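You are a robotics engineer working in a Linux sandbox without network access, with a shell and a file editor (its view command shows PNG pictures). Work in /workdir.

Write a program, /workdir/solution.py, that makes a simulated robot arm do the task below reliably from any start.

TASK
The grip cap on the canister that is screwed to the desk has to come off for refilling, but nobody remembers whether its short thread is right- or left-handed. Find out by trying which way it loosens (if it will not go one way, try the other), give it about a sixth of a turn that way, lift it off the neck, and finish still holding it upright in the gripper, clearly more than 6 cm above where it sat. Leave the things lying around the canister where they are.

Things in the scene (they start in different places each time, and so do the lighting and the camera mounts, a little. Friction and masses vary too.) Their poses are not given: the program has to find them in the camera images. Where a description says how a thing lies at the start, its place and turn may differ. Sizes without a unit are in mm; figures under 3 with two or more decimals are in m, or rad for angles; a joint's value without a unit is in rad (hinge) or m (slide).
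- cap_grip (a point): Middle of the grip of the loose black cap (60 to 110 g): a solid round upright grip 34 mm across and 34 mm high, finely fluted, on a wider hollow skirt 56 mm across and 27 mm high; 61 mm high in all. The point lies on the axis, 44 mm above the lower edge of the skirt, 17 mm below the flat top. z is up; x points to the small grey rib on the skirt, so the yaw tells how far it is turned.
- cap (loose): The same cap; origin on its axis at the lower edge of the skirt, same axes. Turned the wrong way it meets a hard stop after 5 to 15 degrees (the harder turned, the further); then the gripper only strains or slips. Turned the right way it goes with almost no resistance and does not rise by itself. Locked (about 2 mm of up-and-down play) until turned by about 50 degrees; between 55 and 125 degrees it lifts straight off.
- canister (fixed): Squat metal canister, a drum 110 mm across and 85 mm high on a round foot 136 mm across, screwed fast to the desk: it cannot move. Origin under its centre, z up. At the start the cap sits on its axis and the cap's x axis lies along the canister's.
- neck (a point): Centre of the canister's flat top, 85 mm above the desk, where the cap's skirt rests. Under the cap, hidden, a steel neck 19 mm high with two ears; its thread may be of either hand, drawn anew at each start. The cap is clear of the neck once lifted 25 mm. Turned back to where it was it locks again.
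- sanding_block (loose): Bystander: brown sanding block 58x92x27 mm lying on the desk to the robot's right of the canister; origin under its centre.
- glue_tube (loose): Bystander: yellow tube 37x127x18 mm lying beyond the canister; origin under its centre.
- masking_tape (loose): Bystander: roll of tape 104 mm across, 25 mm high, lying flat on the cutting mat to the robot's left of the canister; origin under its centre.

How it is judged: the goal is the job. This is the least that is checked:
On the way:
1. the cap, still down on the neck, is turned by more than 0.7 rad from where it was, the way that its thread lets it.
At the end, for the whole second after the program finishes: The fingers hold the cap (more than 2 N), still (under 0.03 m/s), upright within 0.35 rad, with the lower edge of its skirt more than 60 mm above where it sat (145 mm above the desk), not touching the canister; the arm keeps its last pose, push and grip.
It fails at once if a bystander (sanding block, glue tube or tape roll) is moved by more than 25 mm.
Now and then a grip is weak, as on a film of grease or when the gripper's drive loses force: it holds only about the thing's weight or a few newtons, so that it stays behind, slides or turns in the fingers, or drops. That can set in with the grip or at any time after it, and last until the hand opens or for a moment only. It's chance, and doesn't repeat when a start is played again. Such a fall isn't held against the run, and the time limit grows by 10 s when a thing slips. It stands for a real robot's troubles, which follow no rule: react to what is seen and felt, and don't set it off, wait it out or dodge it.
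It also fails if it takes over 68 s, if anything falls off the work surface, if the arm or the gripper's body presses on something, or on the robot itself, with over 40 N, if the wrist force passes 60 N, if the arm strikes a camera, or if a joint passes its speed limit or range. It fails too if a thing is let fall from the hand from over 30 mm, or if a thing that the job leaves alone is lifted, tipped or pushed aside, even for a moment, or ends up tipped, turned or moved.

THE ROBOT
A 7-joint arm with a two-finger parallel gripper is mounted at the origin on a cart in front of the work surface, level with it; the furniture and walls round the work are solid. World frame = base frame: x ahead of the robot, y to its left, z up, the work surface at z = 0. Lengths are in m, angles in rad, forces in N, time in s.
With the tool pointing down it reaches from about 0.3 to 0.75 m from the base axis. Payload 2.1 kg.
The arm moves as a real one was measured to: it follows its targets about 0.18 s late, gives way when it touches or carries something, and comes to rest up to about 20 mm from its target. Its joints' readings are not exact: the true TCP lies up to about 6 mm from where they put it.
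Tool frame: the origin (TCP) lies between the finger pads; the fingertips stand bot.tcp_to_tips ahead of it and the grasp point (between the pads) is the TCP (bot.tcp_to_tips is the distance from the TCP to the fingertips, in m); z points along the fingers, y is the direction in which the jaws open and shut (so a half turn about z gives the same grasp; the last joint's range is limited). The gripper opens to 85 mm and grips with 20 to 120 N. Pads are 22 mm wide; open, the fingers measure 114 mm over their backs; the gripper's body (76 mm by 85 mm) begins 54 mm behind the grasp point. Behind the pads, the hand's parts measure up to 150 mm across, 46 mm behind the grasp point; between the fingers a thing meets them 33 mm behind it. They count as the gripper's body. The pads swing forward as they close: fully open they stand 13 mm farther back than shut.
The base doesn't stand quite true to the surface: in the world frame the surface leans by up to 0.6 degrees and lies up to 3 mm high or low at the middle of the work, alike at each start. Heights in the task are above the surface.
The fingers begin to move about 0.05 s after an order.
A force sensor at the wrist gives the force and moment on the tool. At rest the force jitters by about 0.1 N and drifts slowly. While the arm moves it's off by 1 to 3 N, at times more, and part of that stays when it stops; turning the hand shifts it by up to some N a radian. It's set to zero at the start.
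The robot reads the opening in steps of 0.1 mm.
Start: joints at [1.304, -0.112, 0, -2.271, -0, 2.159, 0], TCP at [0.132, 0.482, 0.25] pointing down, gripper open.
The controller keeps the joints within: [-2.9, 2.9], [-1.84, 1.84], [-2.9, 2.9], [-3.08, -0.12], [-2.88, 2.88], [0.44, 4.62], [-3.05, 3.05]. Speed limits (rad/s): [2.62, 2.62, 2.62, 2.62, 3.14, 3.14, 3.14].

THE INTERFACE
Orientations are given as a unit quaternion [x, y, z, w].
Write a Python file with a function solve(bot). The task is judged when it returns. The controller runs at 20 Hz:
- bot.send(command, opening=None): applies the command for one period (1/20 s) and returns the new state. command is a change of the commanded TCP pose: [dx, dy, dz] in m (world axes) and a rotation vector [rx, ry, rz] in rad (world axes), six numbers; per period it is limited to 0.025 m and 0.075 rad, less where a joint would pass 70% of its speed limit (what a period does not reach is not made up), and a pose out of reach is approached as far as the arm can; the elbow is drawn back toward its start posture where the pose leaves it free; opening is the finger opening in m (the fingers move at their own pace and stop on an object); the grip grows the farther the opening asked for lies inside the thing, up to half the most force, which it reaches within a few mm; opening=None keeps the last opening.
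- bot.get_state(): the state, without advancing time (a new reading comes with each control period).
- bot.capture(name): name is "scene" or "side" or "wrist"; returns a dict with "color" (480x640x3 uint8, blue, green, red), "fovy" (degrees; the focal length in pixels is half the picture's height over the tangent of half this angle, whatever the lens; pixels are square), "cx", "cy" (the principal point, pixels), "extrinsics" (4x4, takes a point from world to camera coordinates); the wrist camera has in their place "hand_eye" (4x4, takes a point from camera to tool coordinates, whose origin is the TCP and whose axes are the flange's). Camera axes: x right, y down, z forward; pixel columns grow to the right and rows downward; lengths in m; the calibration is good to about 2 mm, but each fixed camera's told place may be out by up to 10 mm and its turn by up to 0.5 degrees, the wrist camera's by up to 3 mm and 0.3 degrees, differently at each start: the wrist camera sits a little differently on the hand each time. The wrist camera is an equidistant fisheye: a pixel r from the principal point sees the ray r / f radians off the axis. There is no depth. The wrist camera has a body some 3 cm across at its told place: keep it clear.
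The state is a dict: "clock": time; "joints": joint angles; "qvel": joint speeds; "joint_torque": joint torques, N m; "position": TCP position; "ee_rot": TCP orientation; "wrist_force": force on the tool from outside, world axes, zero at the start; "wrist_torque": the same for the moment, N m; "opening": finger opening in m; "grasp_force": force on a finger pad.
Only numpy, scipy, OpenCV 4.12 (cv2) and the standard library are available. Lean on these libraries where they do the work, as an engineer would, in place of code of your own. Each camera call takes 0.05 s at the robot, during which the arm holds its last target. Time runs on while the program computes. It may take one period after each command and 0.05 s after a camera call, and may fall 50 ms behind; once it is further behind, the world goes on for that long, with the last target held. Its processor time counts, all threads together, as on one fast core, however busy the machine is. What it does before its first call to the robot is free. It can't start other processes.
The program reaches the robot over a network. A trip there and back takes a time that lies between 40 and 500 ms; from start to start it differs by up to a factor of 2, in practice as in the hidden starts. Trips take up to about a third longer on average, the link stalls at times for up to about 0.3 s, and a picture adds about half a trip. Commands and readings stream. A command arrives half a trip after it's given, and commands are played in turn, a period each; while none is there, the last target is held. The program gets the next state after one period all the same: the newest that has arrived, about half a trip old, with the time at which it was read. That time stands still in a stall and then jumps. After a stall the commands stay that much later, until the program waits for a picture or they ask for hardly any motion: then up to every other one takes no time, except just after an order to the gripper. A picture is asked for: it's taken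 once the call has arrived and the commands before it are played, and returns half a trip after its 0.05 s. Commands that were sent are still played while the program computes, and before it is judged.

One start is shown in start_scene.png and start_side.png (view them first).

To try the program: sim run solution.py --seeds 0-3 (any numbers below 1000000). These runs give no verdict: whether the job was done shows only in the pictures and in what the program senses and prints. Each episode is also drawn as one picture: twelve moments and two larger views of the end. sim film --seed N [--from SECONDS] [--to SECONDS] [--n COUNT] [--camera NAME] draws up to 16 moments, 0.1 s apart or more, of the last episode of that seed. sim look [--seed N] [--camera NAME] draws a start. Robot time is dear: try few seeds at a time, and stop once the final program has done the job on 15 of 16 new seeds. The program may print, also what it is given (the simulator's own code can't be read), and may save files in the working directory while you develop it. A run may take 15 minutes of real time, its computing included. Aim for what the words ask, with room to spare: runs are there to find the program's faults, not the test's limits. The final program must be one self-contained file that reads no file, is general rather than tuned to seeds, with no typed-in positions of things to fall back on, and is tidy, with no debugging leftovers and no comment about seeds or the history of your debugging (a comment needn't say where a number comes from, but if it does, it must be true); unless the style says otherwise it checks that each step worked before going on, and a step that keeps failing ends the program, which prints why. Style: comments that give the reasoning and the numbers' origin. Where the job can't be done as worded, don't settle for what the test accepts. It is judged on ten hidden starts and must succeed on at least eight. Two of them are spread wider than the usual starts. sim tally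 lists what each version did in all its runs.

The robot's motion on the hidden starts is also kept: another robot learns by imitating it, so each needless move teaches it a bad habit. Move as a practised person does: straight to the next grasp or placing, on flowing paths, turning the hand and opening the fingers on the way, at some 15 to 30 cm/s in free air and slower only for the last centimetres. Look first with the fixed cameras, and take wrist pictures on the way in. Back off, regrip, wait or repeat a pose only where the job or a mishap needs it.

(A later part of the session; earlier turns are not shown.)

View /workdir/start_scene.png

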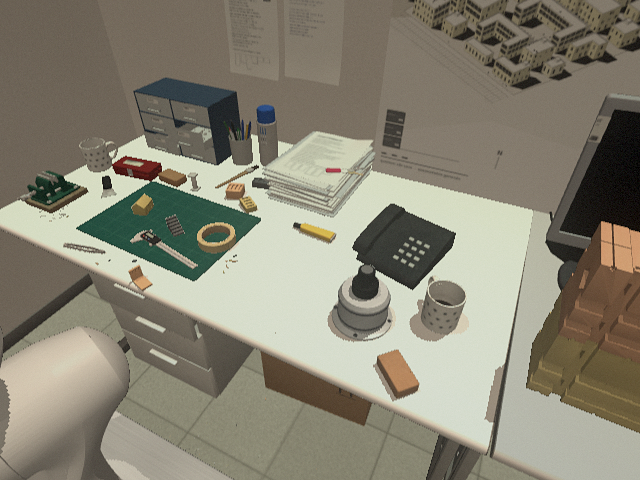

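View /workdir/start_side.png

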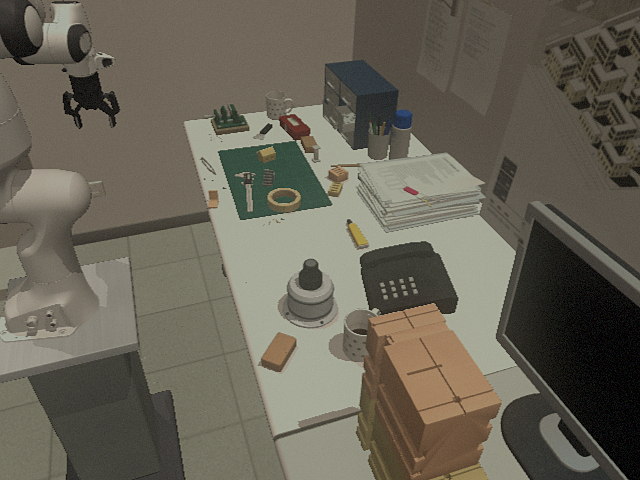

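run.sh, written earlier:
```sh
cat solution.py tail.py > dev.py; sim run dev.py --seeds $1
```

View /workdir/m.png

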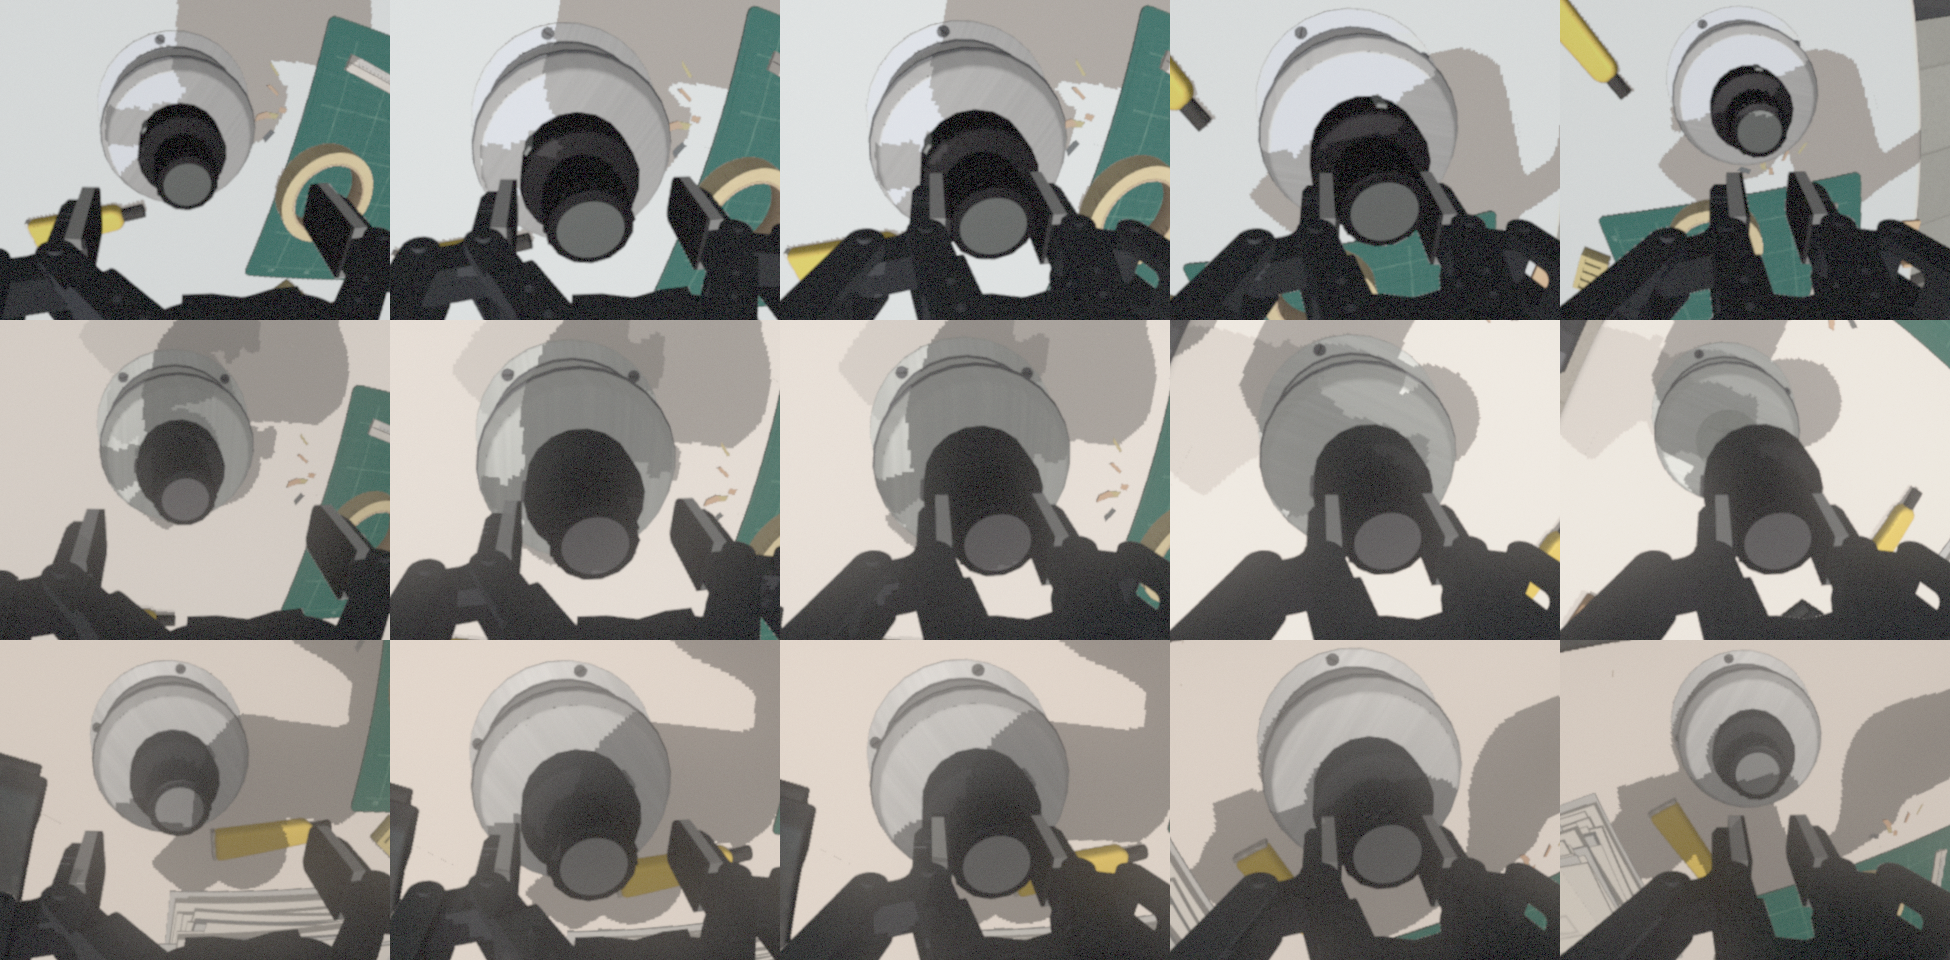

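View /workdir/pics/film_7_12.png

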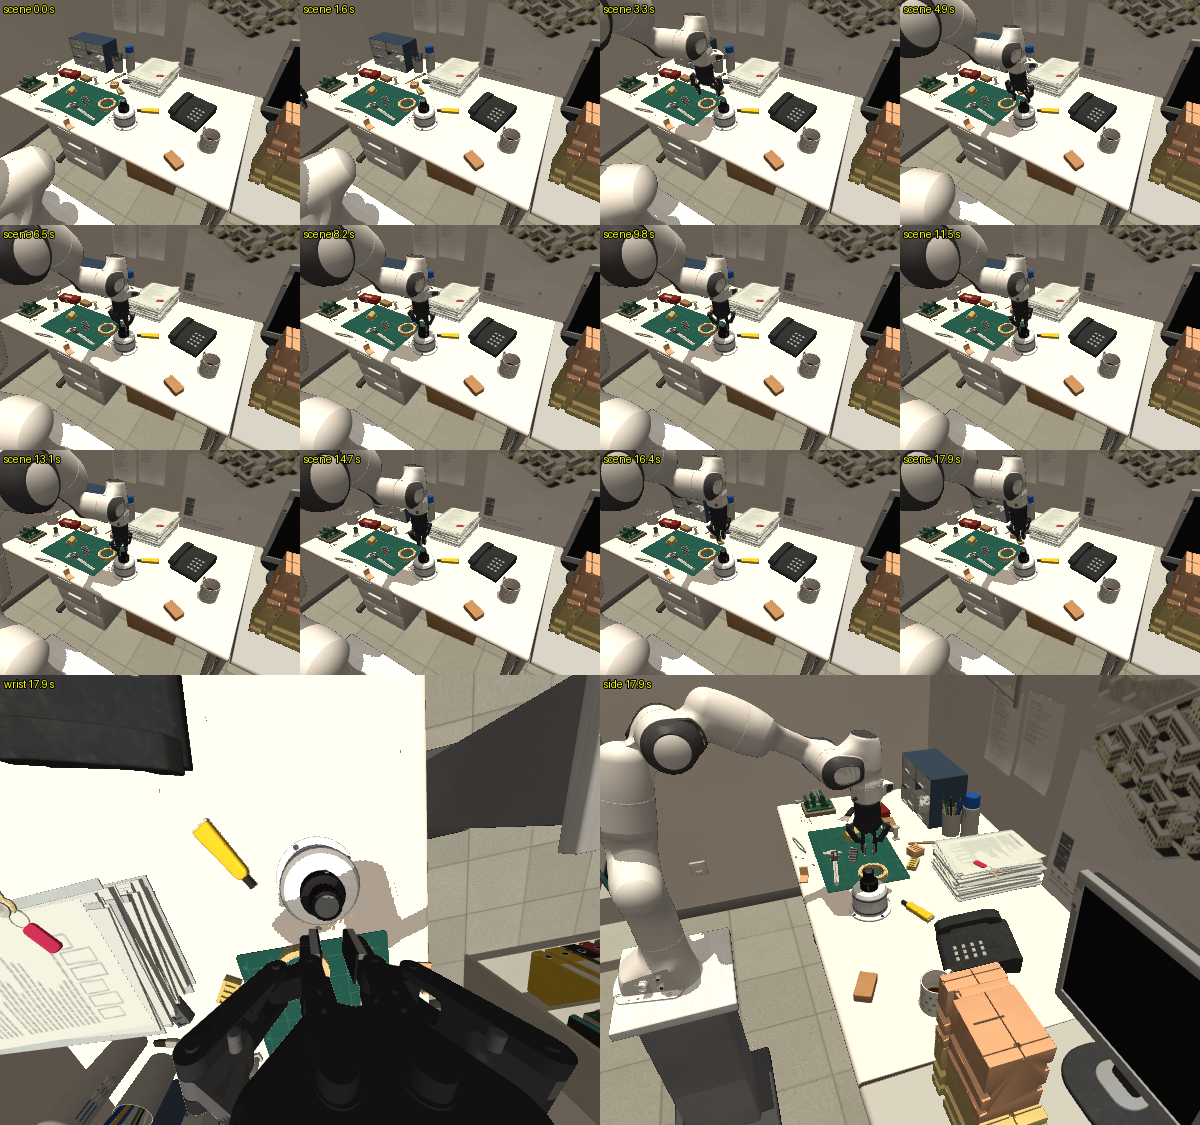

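```bash
cd /workdir; cat > solution.py <<'E'
"""Take a short-threaded cap of unknown hand off a fixed canister and hold it up.

The fixed cameras find the cap to a centimetre or two and one wrist picture from
just above it refines that. The hand grips the cap from above, tries it
anticlockwise, goes the other way if the wrist torque shows the stop, and lifts.
Pad force and finger opening are watched throughout: when the grip fails, the cap
is set down and gripped afresh, and the job goes on from where it had got to.

A cap's position ("base") is the point on its axis at the skirt's lower edge.
"""
import cv2
import numpy as np
from scipy import ndimage
from scipy.optimize import least_squares
from scipy.spatial.transform import Rotation as Rot

DT = 0.05  # control period, s
UP = np.array([0.0, 0.0, 1.0])

# Sizes from the task description, m.
NECK_Z, NECK_H = 0.085, 0.019
SKIRT_R, SKIRT_H = 0.028, 0.027
GRIP_R, CAP_H = 0.017, 0.061

# TCP heights above the cap's base. The fingertips are 19 mm below the TCP, so they
# stay 5 mm above the skirt when gripping and 40 mm above the cap when looking.
GRASP_H, HOVER_H = 0.051, 0.120
LIFT = 0.085       # "clearly more than 6 cm"
LEAST_LIFT = 0.072

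OPEN = 0.065   # 15 mm of room on each side of the grip
SHUT = 0.020   # well inside the 34 mm grip, which gives the full 60 N
EMPTY = 0.027  # the fingers read 32 to 34 mm on the grip; less means it is gone
FIRM = 35.0    # N; a sound grip reads 60, weak ones were seen at under 10

TURN = np.radians(69)     # a sixth of a turn, with margin over the 55 degrees needed
TRY = np.radians(21)      # ordered turn that loads the stop without making the pads slip
FREE = np.radians(13)     # turned this far with no torque: the stop is not on this side
STOP = np.radians(9)      # where the cap stands when the stop is felt
STOP_TORQUE = 0.6         # N m; free turning reads under 0.5, the pads slip at about 2

MAX_GRIPS = 6


class Failure(Exception):
    """The job cannot go on."""


class Mishap(Exception):
    """This grip has failed, but a fresh one may work."""


# ---------------------------------------------------------------------------- vision

class View:
    """A picture together with its camera model."""

    def __init__(self, shot, world_to_camera, fisheye=False):
        self.pose, self.fisheye = world_to_camera, fisheye
        self.eye = np.linalg.inv(world_to_camera)[:3, 3]
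        self.focal = shot["color"].shape[0] / 2 / np.tan(np.radians(shot["fovy"]) / 2)
        self.centre = np.array([shot["cx"], shot["cy"]])
        # The brightest channel keeps coloured things (mat, tube) apart from black;
        # the offset keeps noise in the darkest pixels from dominating ratios.
        self.bright = shot["color"].max(axis=2).astype(np.float32) + 8

    def project(self, points):
        q = points @ self.pose[:3, :3].T + self.pose[:3, 3]
        if self.fisheye:
            r = np.hypot(q[..., 0], q[..., 1]) + 1e-12
            return self.centre + q[..., :2] * (self.focal * np.arctan2(r, q[..., 2]) / r)[..., None]
        return self.centre + self.focal * q[..., :2] / q[..., 2:]

    def sample(self, pixels):
        return cv2.remap(self.bright, pixels.astype(np.float32), None, cv2.INTER_LINEAR,
                         borderMode=cv2.BORDER_REPLICATE)


# Probe points as (radius, degrees from the side facing the camera, height): some a
# few mm inside the cap's black flanks, some a few mm outside its outline.
ON_CAP = ([(0.024, a, 0.006) for a in (-85, -50, -20, 20, 50, 85)]
          + [(0.023, a, 0.022) for a in (-90, 0, 90)]
          + [(0.012, a, h) for a in (-90, 90) for h in (0.036, 0.046)] + [(0.017, 0, 0.040)])
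OFF_CAP = ([(0.036, a, 0.0) for a in (-110, -85, -55, -20, 20, 55, 85, 110)]
           + [(0.025, a, 0.055) for a in (-90, 90)] + [(0.034, a, 0.020) for a in (-90, 90)])
MIN_CONTRAST = 0.25  # the cap scored 0.45 in the haziest practice picture


def cap_contrast(view, bases):
    """How much each candidate base looks like a dark cap against something lighter.

    The score is a log brightness ratio, so the lighting cancels. Only the worse half
    of each probe set counts, so a dark thing of another shape scores about zero.
    """
    to_eye = view.eye - bases
    facing = np.arctan2(to_eye[:, 1], to_eye[:, 0])[:, None]

    def levels(probes):
        radius, bearing, height = np.array(probes).T
        angle = facing + np.radians(bearing)
        offsets = np.stack([radius * np.cos(angle), radius * np.sin(angle), height + 0 * angle], axis=-1)
        return np.sort(np.log(view.sample(view.project(bases[:, None] + offsets))), axis=1)

    return (levels(OFF_CAP)[:, :len(OFF_CAP) // 2].mean(axis=1)
            - levels(ON_CAP)[:, len(ON_CAP) // 2:].mean(axis=1))


def grid(xs, ys, zs):
    return np.stack(np.meshgrid(xs, ys, zs, indexing="ij"), axis=-1).reshape(-1, 3)


def find_cap(bot):
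    """Rough base of the cap: search the arm's reach at neck height in both fixed views."""
    xs, ys = np.arange(0.30, 0.80, 0.005), np.arange(-0.45, 0.45, 0.005)
    bases = grid(xs, ys, [NECK_Z])
    for _ in range(2):
        shots = [bot.capture(name) for name in ("scene", "side")]
        scores = [cap_contrast(View(shot, shot["extrinsics"]), bases) for shot in shots]
        # The calibrations may disagree by some 3 cm, so widen the peaks before adding.
        votes = sum(ndimage.maximum_filter(np.maximum(s, 0).reshape(len(xs), -1), size=7) for s in scores)
        near = np.linalg.norm(bases - bases[votes.argmax()], axis=1) < 0.05
        found = [bases[near][s[near].argmax()] for s in scores if s[near].max() > MIN_CONTRAST]
        if found:
            return np.mean(found, axis=0)
    raise Failure("neither fixed camera shows the cap")


def outline(view, base):
    """Points of the cap (from its base) on its outline, and their outward image normals."""
    angle = np.linspace(0, 2 * np.pi, 60, endpoint=False)
    radial = np.c_[np.cos(angle), np.sin(angle), 0 * angle]
    parts = [np.r_[radial * r + low * UP, radial * r + high * UP]
             for r, low, high in ((SKIRT_R, 0, SKIRT_H), (GRIP_R, SKIRT_H, CAP_H))]
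    hulls = [cv2.convexHull(view.project(base + part).astype(np.float32)) for part in parts]
    points, radial = np.concatenate(parts), np.tile(radial, (4, 1))
    pixels = view.project(base + points)
    on_rim = np.array([all(cv2.pointPolygonTest(h, tuple(p), True) < 0.05 for h in hulls) for p in pixels])
    along = view.project(base + points + 1e-4 * np.cross(UP, radial)) - pixels
    outward = view.project(base + points + 1e-4 * radial) - pixels
    normals = along[:, ::-1] * [1, -1] / np.linalg.norm(along, axis=1, keepdims=True)
    normals *= np.sign((normals * outward).sum(axis=1, keepdims=True))
    return points[on_rim], normals[on_rim]


def fit_cap(view, guess):
    """Fit the outline to dark-to-light edges; returns the base and the share that matched."""
    edge_bias = 0.6  # px by which edges show too far inside the cap, from a multi-view fit
    base = guess
    for reach in (8, 4, 3):  # px searched on each side of the outline
        points, normals = outline(view, base)
        pixels = view.project(base + points)
        steps = np.arange(-reach - 2, reach + 2.01, 0.25)  # 2 px (8 samples) spare at each end
        profiles = view.sample(pixels[:, None] + normals[:, None] * steps[:, None])
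        k = ndimage.gaussian_filter1d(profiles, 3, axis=1, order=1)[:, 8:-8].argmax(axis=1)
        rows = np.arange(len(k))
        clear = profiles[rows, k + 16] > 1.3 * profiles[rows, k]
        edges = pixels + normals * (steps[k + 8] + edge_bias)[:, None]

        def misfit(b):
            # A weak pull to the guess (1 cm counts as 1 px) keeps a poor view well posed.
            return np.r_[((view.project(b + points) - edges) * normals).sum(axis=1)[clear], (b - guess) / 0.01]

        fit = least_squares(misfit, base, loss="soft_l1", f_scale=0.5, x_scale=0.001)
        base = fit.x
    return base, np.sum(np.abs(fit.fun[:-3]) < 1.2) / len(points)


def locate_cap(view, around):
    """Base of the cap in a wrist view, on or on top of the neck; None if it is not there."""
    span = np.arange(-0.07, 0.07, 0.003)
    fits = []
    for height in (0, NECK_H):
        bases = around + grid(span, span, [height])
        fits.append(fit_cap(view, bases[cap_contrast(view, bases).argmax()]))
    base, matched = max(fits, key=lambda fit: fit[1])
    return base if matched > 0.6 else None  # clear views match 0.9 or more


# ---------------------------------------------------------------------------- motion

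class Ramp:
    """Speed- and acceleration-limited travel along one axis towards a goal that may change."""

    def __init__(self, accel):
        self.accel, self.speed = accel, 0.0

    def advance(self, remaining, top_speed):
        """This period's step."""
        braking = np.sqrt(1.5 * self.accel * abs(remaining))  # brakes at 3/4 of the limit
        wanted = np.sign(remaining) * min(top_speed, braking, abs(remaining) / DT)
        self.speed += np.clip(wanted - self.speed, -self.accel * DT, self.accel * DT)
        return self.speed * DT


class Arm:
    """The arm with its tool pointing down; keeps the ordered pose beside the measured one."""

    def __init__(self, bot):
        self.bot = bot
        self.state = bot.get_state()
        self.target = self.position.copy()
        self.target_rot = Rot.from_quat(self.state["ee_rot"])
        self.target_yaw = self.target_rot.as_euler("xyz")[2]

    @property
    def position(self):
        return self.state["position"]

    @property
    def yaw(self):
        return self.target_yaw + (Rot.from_quat(self.state["ee_rot"]) * self.target_rot.inv()).as_rotvec()[2]

    @property
    def empty(self):
        return self.state["opening"] < EMPTY

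    @property
    def firm(self):
        return self.state["grasp_force"] > FIRM and not self.empty

    def step(self, move=(0.0, 0.0, 0.0), turn=0.0, opening=None):
        self.target = self.target + move
        self.target_yaw += turn
        rot = Rot.from_euler("xz", [np.pi, self.target_yaw])
        self.state = self.bot.send(np.r_[move, (rot * self.target_rot.inv()).as_rotvec()], opening)
        self.target_rot = rot

    def glide(self, move, turn=0.0, speed=0.2, opening=None):
        """Straight, eased move at a mean `speed`; the peak is 1.5 times that."""
        duration = max(np.linalg.norm(move) / speed, abs(turn) / 0.9, 0.4)  # 0.9 rad/s: inside the step limit
        u = np.linspace(0, 1, int(np.ceil(duration / DT)) + 1)
        for share in np.diff(u * u * (3 - 2 * u)):
            self.step(move * share, turn * share, opening)

    def hold_until(self, done, timeout, opening=None):
        """Hold the pose until done() is true; False if it timed out."""
        for _ in range(round(timeout / DT)):
            if done():
                return True
            self.step(opening=opening)
        return done()

    def slower_than(self, joint_speed):
        return np.abs(self.state["qvel"]).max() < joint_speed

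    def wrist_view(self):
        # Picture and pose are not read at the same instant, so the arm must have all but stopped.
        self.hold_until(lambda: self.slower_than(0.08), 1.5)
        shot = self.bot.capture("wrist")
        self.state = self.bot.get_state()
        tool = np.eye(4)
        tool[:3, :3] = Rot.from_quat(self.state["ee_rot"]).as_matrix()
        tool[:3, 3] = self.position
        return View(shot, np.linalg.inv(tool @ shot["hand_eye"]), fisheye=True)


# ---------------------------------------------------------------------------- the job

class Job:
    def __init__(self, bot):
        self.seat = find_cap(bot)  # where the cap sat at the start
        self.cap = None            # where it is now, None when it has to be looked for
        self.arm = Arm(bot)
        self.way = 1               # +1 is anticlockwise from above: the commoner, right-hand thread
        self.turned = 0.0          # how far the cap is believed to be turned that way
        self.grasp = None          # TCP position when the fingers closed

    def run(self):
        arm = self.arm
        # Turning the hand with the base keeps the last joint mid-range, ready for either thread.
        arm.glide(self.seat + HOVER_H * UP - arm.target, self.bearing - arm.target_yaw)
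        self.look()
        self.seat = self.cap
        for _ in range(MAX_GRIPS):
            try:
                self.reach()
                self.grip()
                self.loosen()
                self.lift()
                self.check_held()
                return
            except Mishap as mishap:
                print(f"{arm.state['clock']:.1f} s: {mishap}")
                self.let_go()
        raise Failure(f"the cap was not got off in {MAX_GRIPS} grips")

    @property
    def bearing(self):
        return np.arctan2(self.seat[1], self.seat[0])

    def look(self):
        for _ in range(3):
            self.cap = locate_cap(self.arm.wrist_view(), self.seat)
            if self.cap is not None:
                return
        raise Failure("the wrist camera does not show the cap upright on the canister")

    def reach(self):
        """Bring the open fingers round the grip."""
        arm, goal = self.arm, self.cap + GRASP_H * UP

        def arrived():
            return np.linalg.norm(goal - arm.position) < 0.005 and abs(arm.yaw - arm.target_yaw) < 0.06

        # Within 1.3 rad of mid-range the last joint has room for a whole try either way.
        unwind = np.clip(arm.target_yaw, self.bearing - 1.3, self.bearing + 1.3) - arm.target_yaw
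        for _ in range(4):
            if arrived() and not unwind:
                return
            # Moving by the measured error carries over the offset at which the arm rests.
            arm.glide(goal - arm.position, unwind, speed=0.09, opening=OPEN)
            unwind = 0.0
            arm.hold_until(lambda: arrived() or arm.slower_than(0.01), 1.2)
        if not arrived():
            raise Failure("the hand does not get to the cap")

    def grip(self):
        arm = self.arm
        arm.hold_until(lambda: arm.firm or arm.empty, 1.2, opening=SHUT)
        self.grasp = arm.position
        if not arm.firm:
            raise Mishap("the fingers closed on nothing" if arm.empty else "the grip is weak")

    def loosen(self):
        """Turn the cap to TURN the way it will go, reversing when the stop is felt."""
        arm, ramp = self.arm, Ramp(accel=3.5)
        if self.turned > TURN - 0.1:
            return
        zero = arm.yaw - self.way * self.turned  # the hand's yaw with the cap at its start
        idle_torque = arm.state["wrist_torque"][2]
        reversals = 0
        for _ in range(round(8 / DT)):
            if not arm.firm:
                raise Mishap("the grip went weak while turning")
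            self.turned = self.way * (arm.yaw - zero)
            if self.turned > TURN - 0.1:
                return
            resistance = -self.way * (arm.state["wrist_torque"][2] - idle_torque)
            # Backing out of the stop rubs, so it takes more to count as a stop again.
            if resistance > STOP_TORQUE * (2 if reversals else 1):
                if reversals == 2:
                    raise Mishap("the cap turns neither way")
                reversals += 1
                zero = arm.yaw - self.way * STOP
                self.way, self.turned = -self.way, -STOP
            # Readings trail orders by about 0.4 s, so order no more than TRY until the way
            # is known to be free; that bounds the strain on the stop.
            known = reversals > 0 or self.turned > FREE
            goal = zero + self.way * (TURN if known else TRY)
            arm.step(turn=ramp.advance(goal - arm.target_yaw, 1.1 if known else 0.6))
        raise Mishap("the turn did not finish")

    def lift(self):
        """Lift straight up, gently until the cap is seen to follow."""
        arm, ramp = self.arm, Ramp(accel=0.5)
        start, idle_force = arm.target[2], arm.state["wrist_force"][2]
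        # Joint friction leaves the arm about 10 mm short of an upward order.
        top = start + (self.seat[2] + LIFT - self.cap[2]) + 0.010
        for i in range(round(5 / DT)):
            if not arm.firm:
                raise Mishap("the grip went weak while lifting")
            free = arm.position[2] - self.grasp[2] > 0.006  # a locked cap has 2 mm of play
            if not free and (idle_force - arm.state["wrist_force"][2] > 18 or i * DT > 2.5):
                # Locked means turned under 55 degrees, so 65 more cannot pass 125.
                self.turned = TURN - np.radians(65)
                raise Mishap("the cap is still locked")
            if top - arm.target[2] < 0.0005 and arm.slower_than(0.08):
                return
            goal = top if free else start + 0.035
            arm.step(ramp.advance(goal - arm.target[2], 0.16 if free else 0.06) * UP)
        raise Mishap("the lift did not finish")

    def check_held(self):
        """See that the cap has come along without sliding, and feel that the grip is sound."""
        arm = self.arm
        view = arm.wrist_view()
        expected = arm.position - (self.grasp - self.cap) * UP - GRASP_H * 0 * UP
        bases = expected + grid([0], [0], np.arange(-0.028, 0.008, 0.002))
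        fits = [fit_cap(view, b) for b in bases[::5]]
        base, matched = max(fits, key=lambda fit: fit[1])
        print("held", base - expected, matched, base - self.seat, [round(f[1], 2) for f in fits])
        arm.hold_until(lambda: arm.slower_than(0.03) or not arm.firm, 1.0)
        if not arm.firm:
            raise Mishap("the grip went weak in the air")

    def let_go(self):
        """Set the cap down if it is in the fingers, open, and find it again if it may have moved."""
        arm = self.arm
        raised = arm.position[2] - self.grasp[2] > 0.006
        if arm.target[2] - self.grasp[2] > 0.012:
            ramp = Ramp(accel=0.6)
            for _ in range(round(3 / DT)):
                height = arm.position[2] - self.grasp[2]
                raised |= height > 0.006
                if arm.empty or (height < 0.004 and arm.target[2] - self.grasp[2] < 0.004) or \
                        (arm.target[2] - self.grasp[2] < 0.001 and arm.slower_than(0.02)):
                    break
                arm.step(ramp.advance(self.grasp[2] - arm.target[2], 0.12) * UP)
        lost = arm.empty or raised
        if not arm.hold_until(lambda: arm.state["opening"] > OPEN - 0.01, 1.5, opening=OPEN):
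            raise Failure("the fingers do not open")
        if lost:
            arm.glide(self.seat + HOVER_H * UP - arm.target, speed=0.12)
            self.look()


def solve(bot):
    try:
        job = Job(bot)
        job.run()
        print(f"Done: the cap had a {'right' if job.way > 0 else 'left'}-hand thread and is held up.")
    except Failure as failure:
        print(f"Stopped: {failure}.")
E
sh run.sh 12-17
```

```text
seed 12: ran (13.02 s, 0.33 s of it while the program computed)
  peaks (forces smoothed over 0.04 s; joint_speed as a share of its limit): {'wrist_N': 4.53, 'joint_speed': 0.34}
  printed:
    held [0.0006 0.0029 0.0012] 0.5365853658536586 [0.0033 0.0018 0.0927] [np.float64(0.14), np.float64(0.1), np.float64(0.32), np.float64(0.54)]
    Done: the cap had a right-hand thread and is held up.
    LOG 951872579
seed 13: ran (13.48 s, 0.27 s of it while the program computed)
  peaks (forces smoothed over 0.04 s; joint_speed as a share of its limit): {'wrist_N': 7.58, 'joint_speed': 0.37}
  printed:
    held [ 0.0025  0.0011 -0.0002] 0.6125 [0.0084 0.0045 0.0921] [np.float64(0.34), np.float64(0.61), np.float64(0.61), np.float64(0.61)]
    Done: the cap had a left-hand thread and is held up.
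    LOG 951873142
seed 14: ran (12.83 s, 0.3 s of it while the program computed)
  peaks (forces smoothed over 0.04 s; joint_speed as a share of its limit): {'wrist_N': 4.39, 'joint_speed': 0.33}
  printed:
    held [-0.0008  0.0001 -0.0004] 0.625 [ 0.0008 -0.0025  0.093 ] [np.float64(0.16), np.float64(0.62), np.float64(0.59), np.float64(0.6)]
    Done: the cap had a right-hand thread and is held up.
    LOG 951873266
seed 15: ran (12.22 s, 0.17 s of it while the program computed)
  peaks (forces smoothed over 0.04 s; joint_speed as a share of its limit): {'wrist_N': 7.14, 'joint_speed': 0.35}
  printed:
    held [ 0.0015 -0.0006 -0.0006] 0.675 [0.0078 0.0057 0.0906] [np.float64(0.18), np.float64(0.2), np.float64(0.68), np.float64(0.68)]
    Done: the cap had a right-hand thread and is held up.
    LOG 952854544
seed 16: ran (14.45 s, 0.17 s of it while the program computed)
  peaks (forces smoothed over 0.04 s; joint_speed as a share of its limit): {'wrist_N': 7.99, 'joint_speed': 0.33}
  printed:
    8.3 s: the grip went weak while turning
    held [0.0004 0.0005 0.0018] 0.5925925925925926 [ 0.0022 -0.0024  0.0948] [np.float64(0.15), np.float64(0.31), np.float64(0.59), np.float64(0.57)]
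    Done: the cap had a right-hand thread and is held up.
    LOG 997003925
seed 17: ran (12.82 s, 0.13 s of it while the program computed)
  peaks (forces smoothed over 0.04 s; joint_speed as a share of its limit): {'wrist_N': 4.45, 'joint_speed': 0.34}
  printed:
    held [0.     0.0019 0.0001] 0.6219512195121951 [0.0033 0.0014 0.091 ] [np.float64(0.13), np.float64(0.15), np.float64(0.61), np.float64(0.62)]
    Done: the cap had a right-hand thread and is held up.
    LOG 997907813
seed 12 drawn, picture: /workdir/pics/film_13_12.png
seed 13 drawn, picture: /workdir/pics/film_13_13.png
seed 14 drawn, picture: /workdir/pics/film_13_14.png
seed 15 drawn, picture: /workdir/pics/film_13_15.png
seed 16 drawn, picture: /workdir/pics/film_13_16.png
seed 17 drawn, picture: /workdir/pics/film_13_17.png
6 run
```

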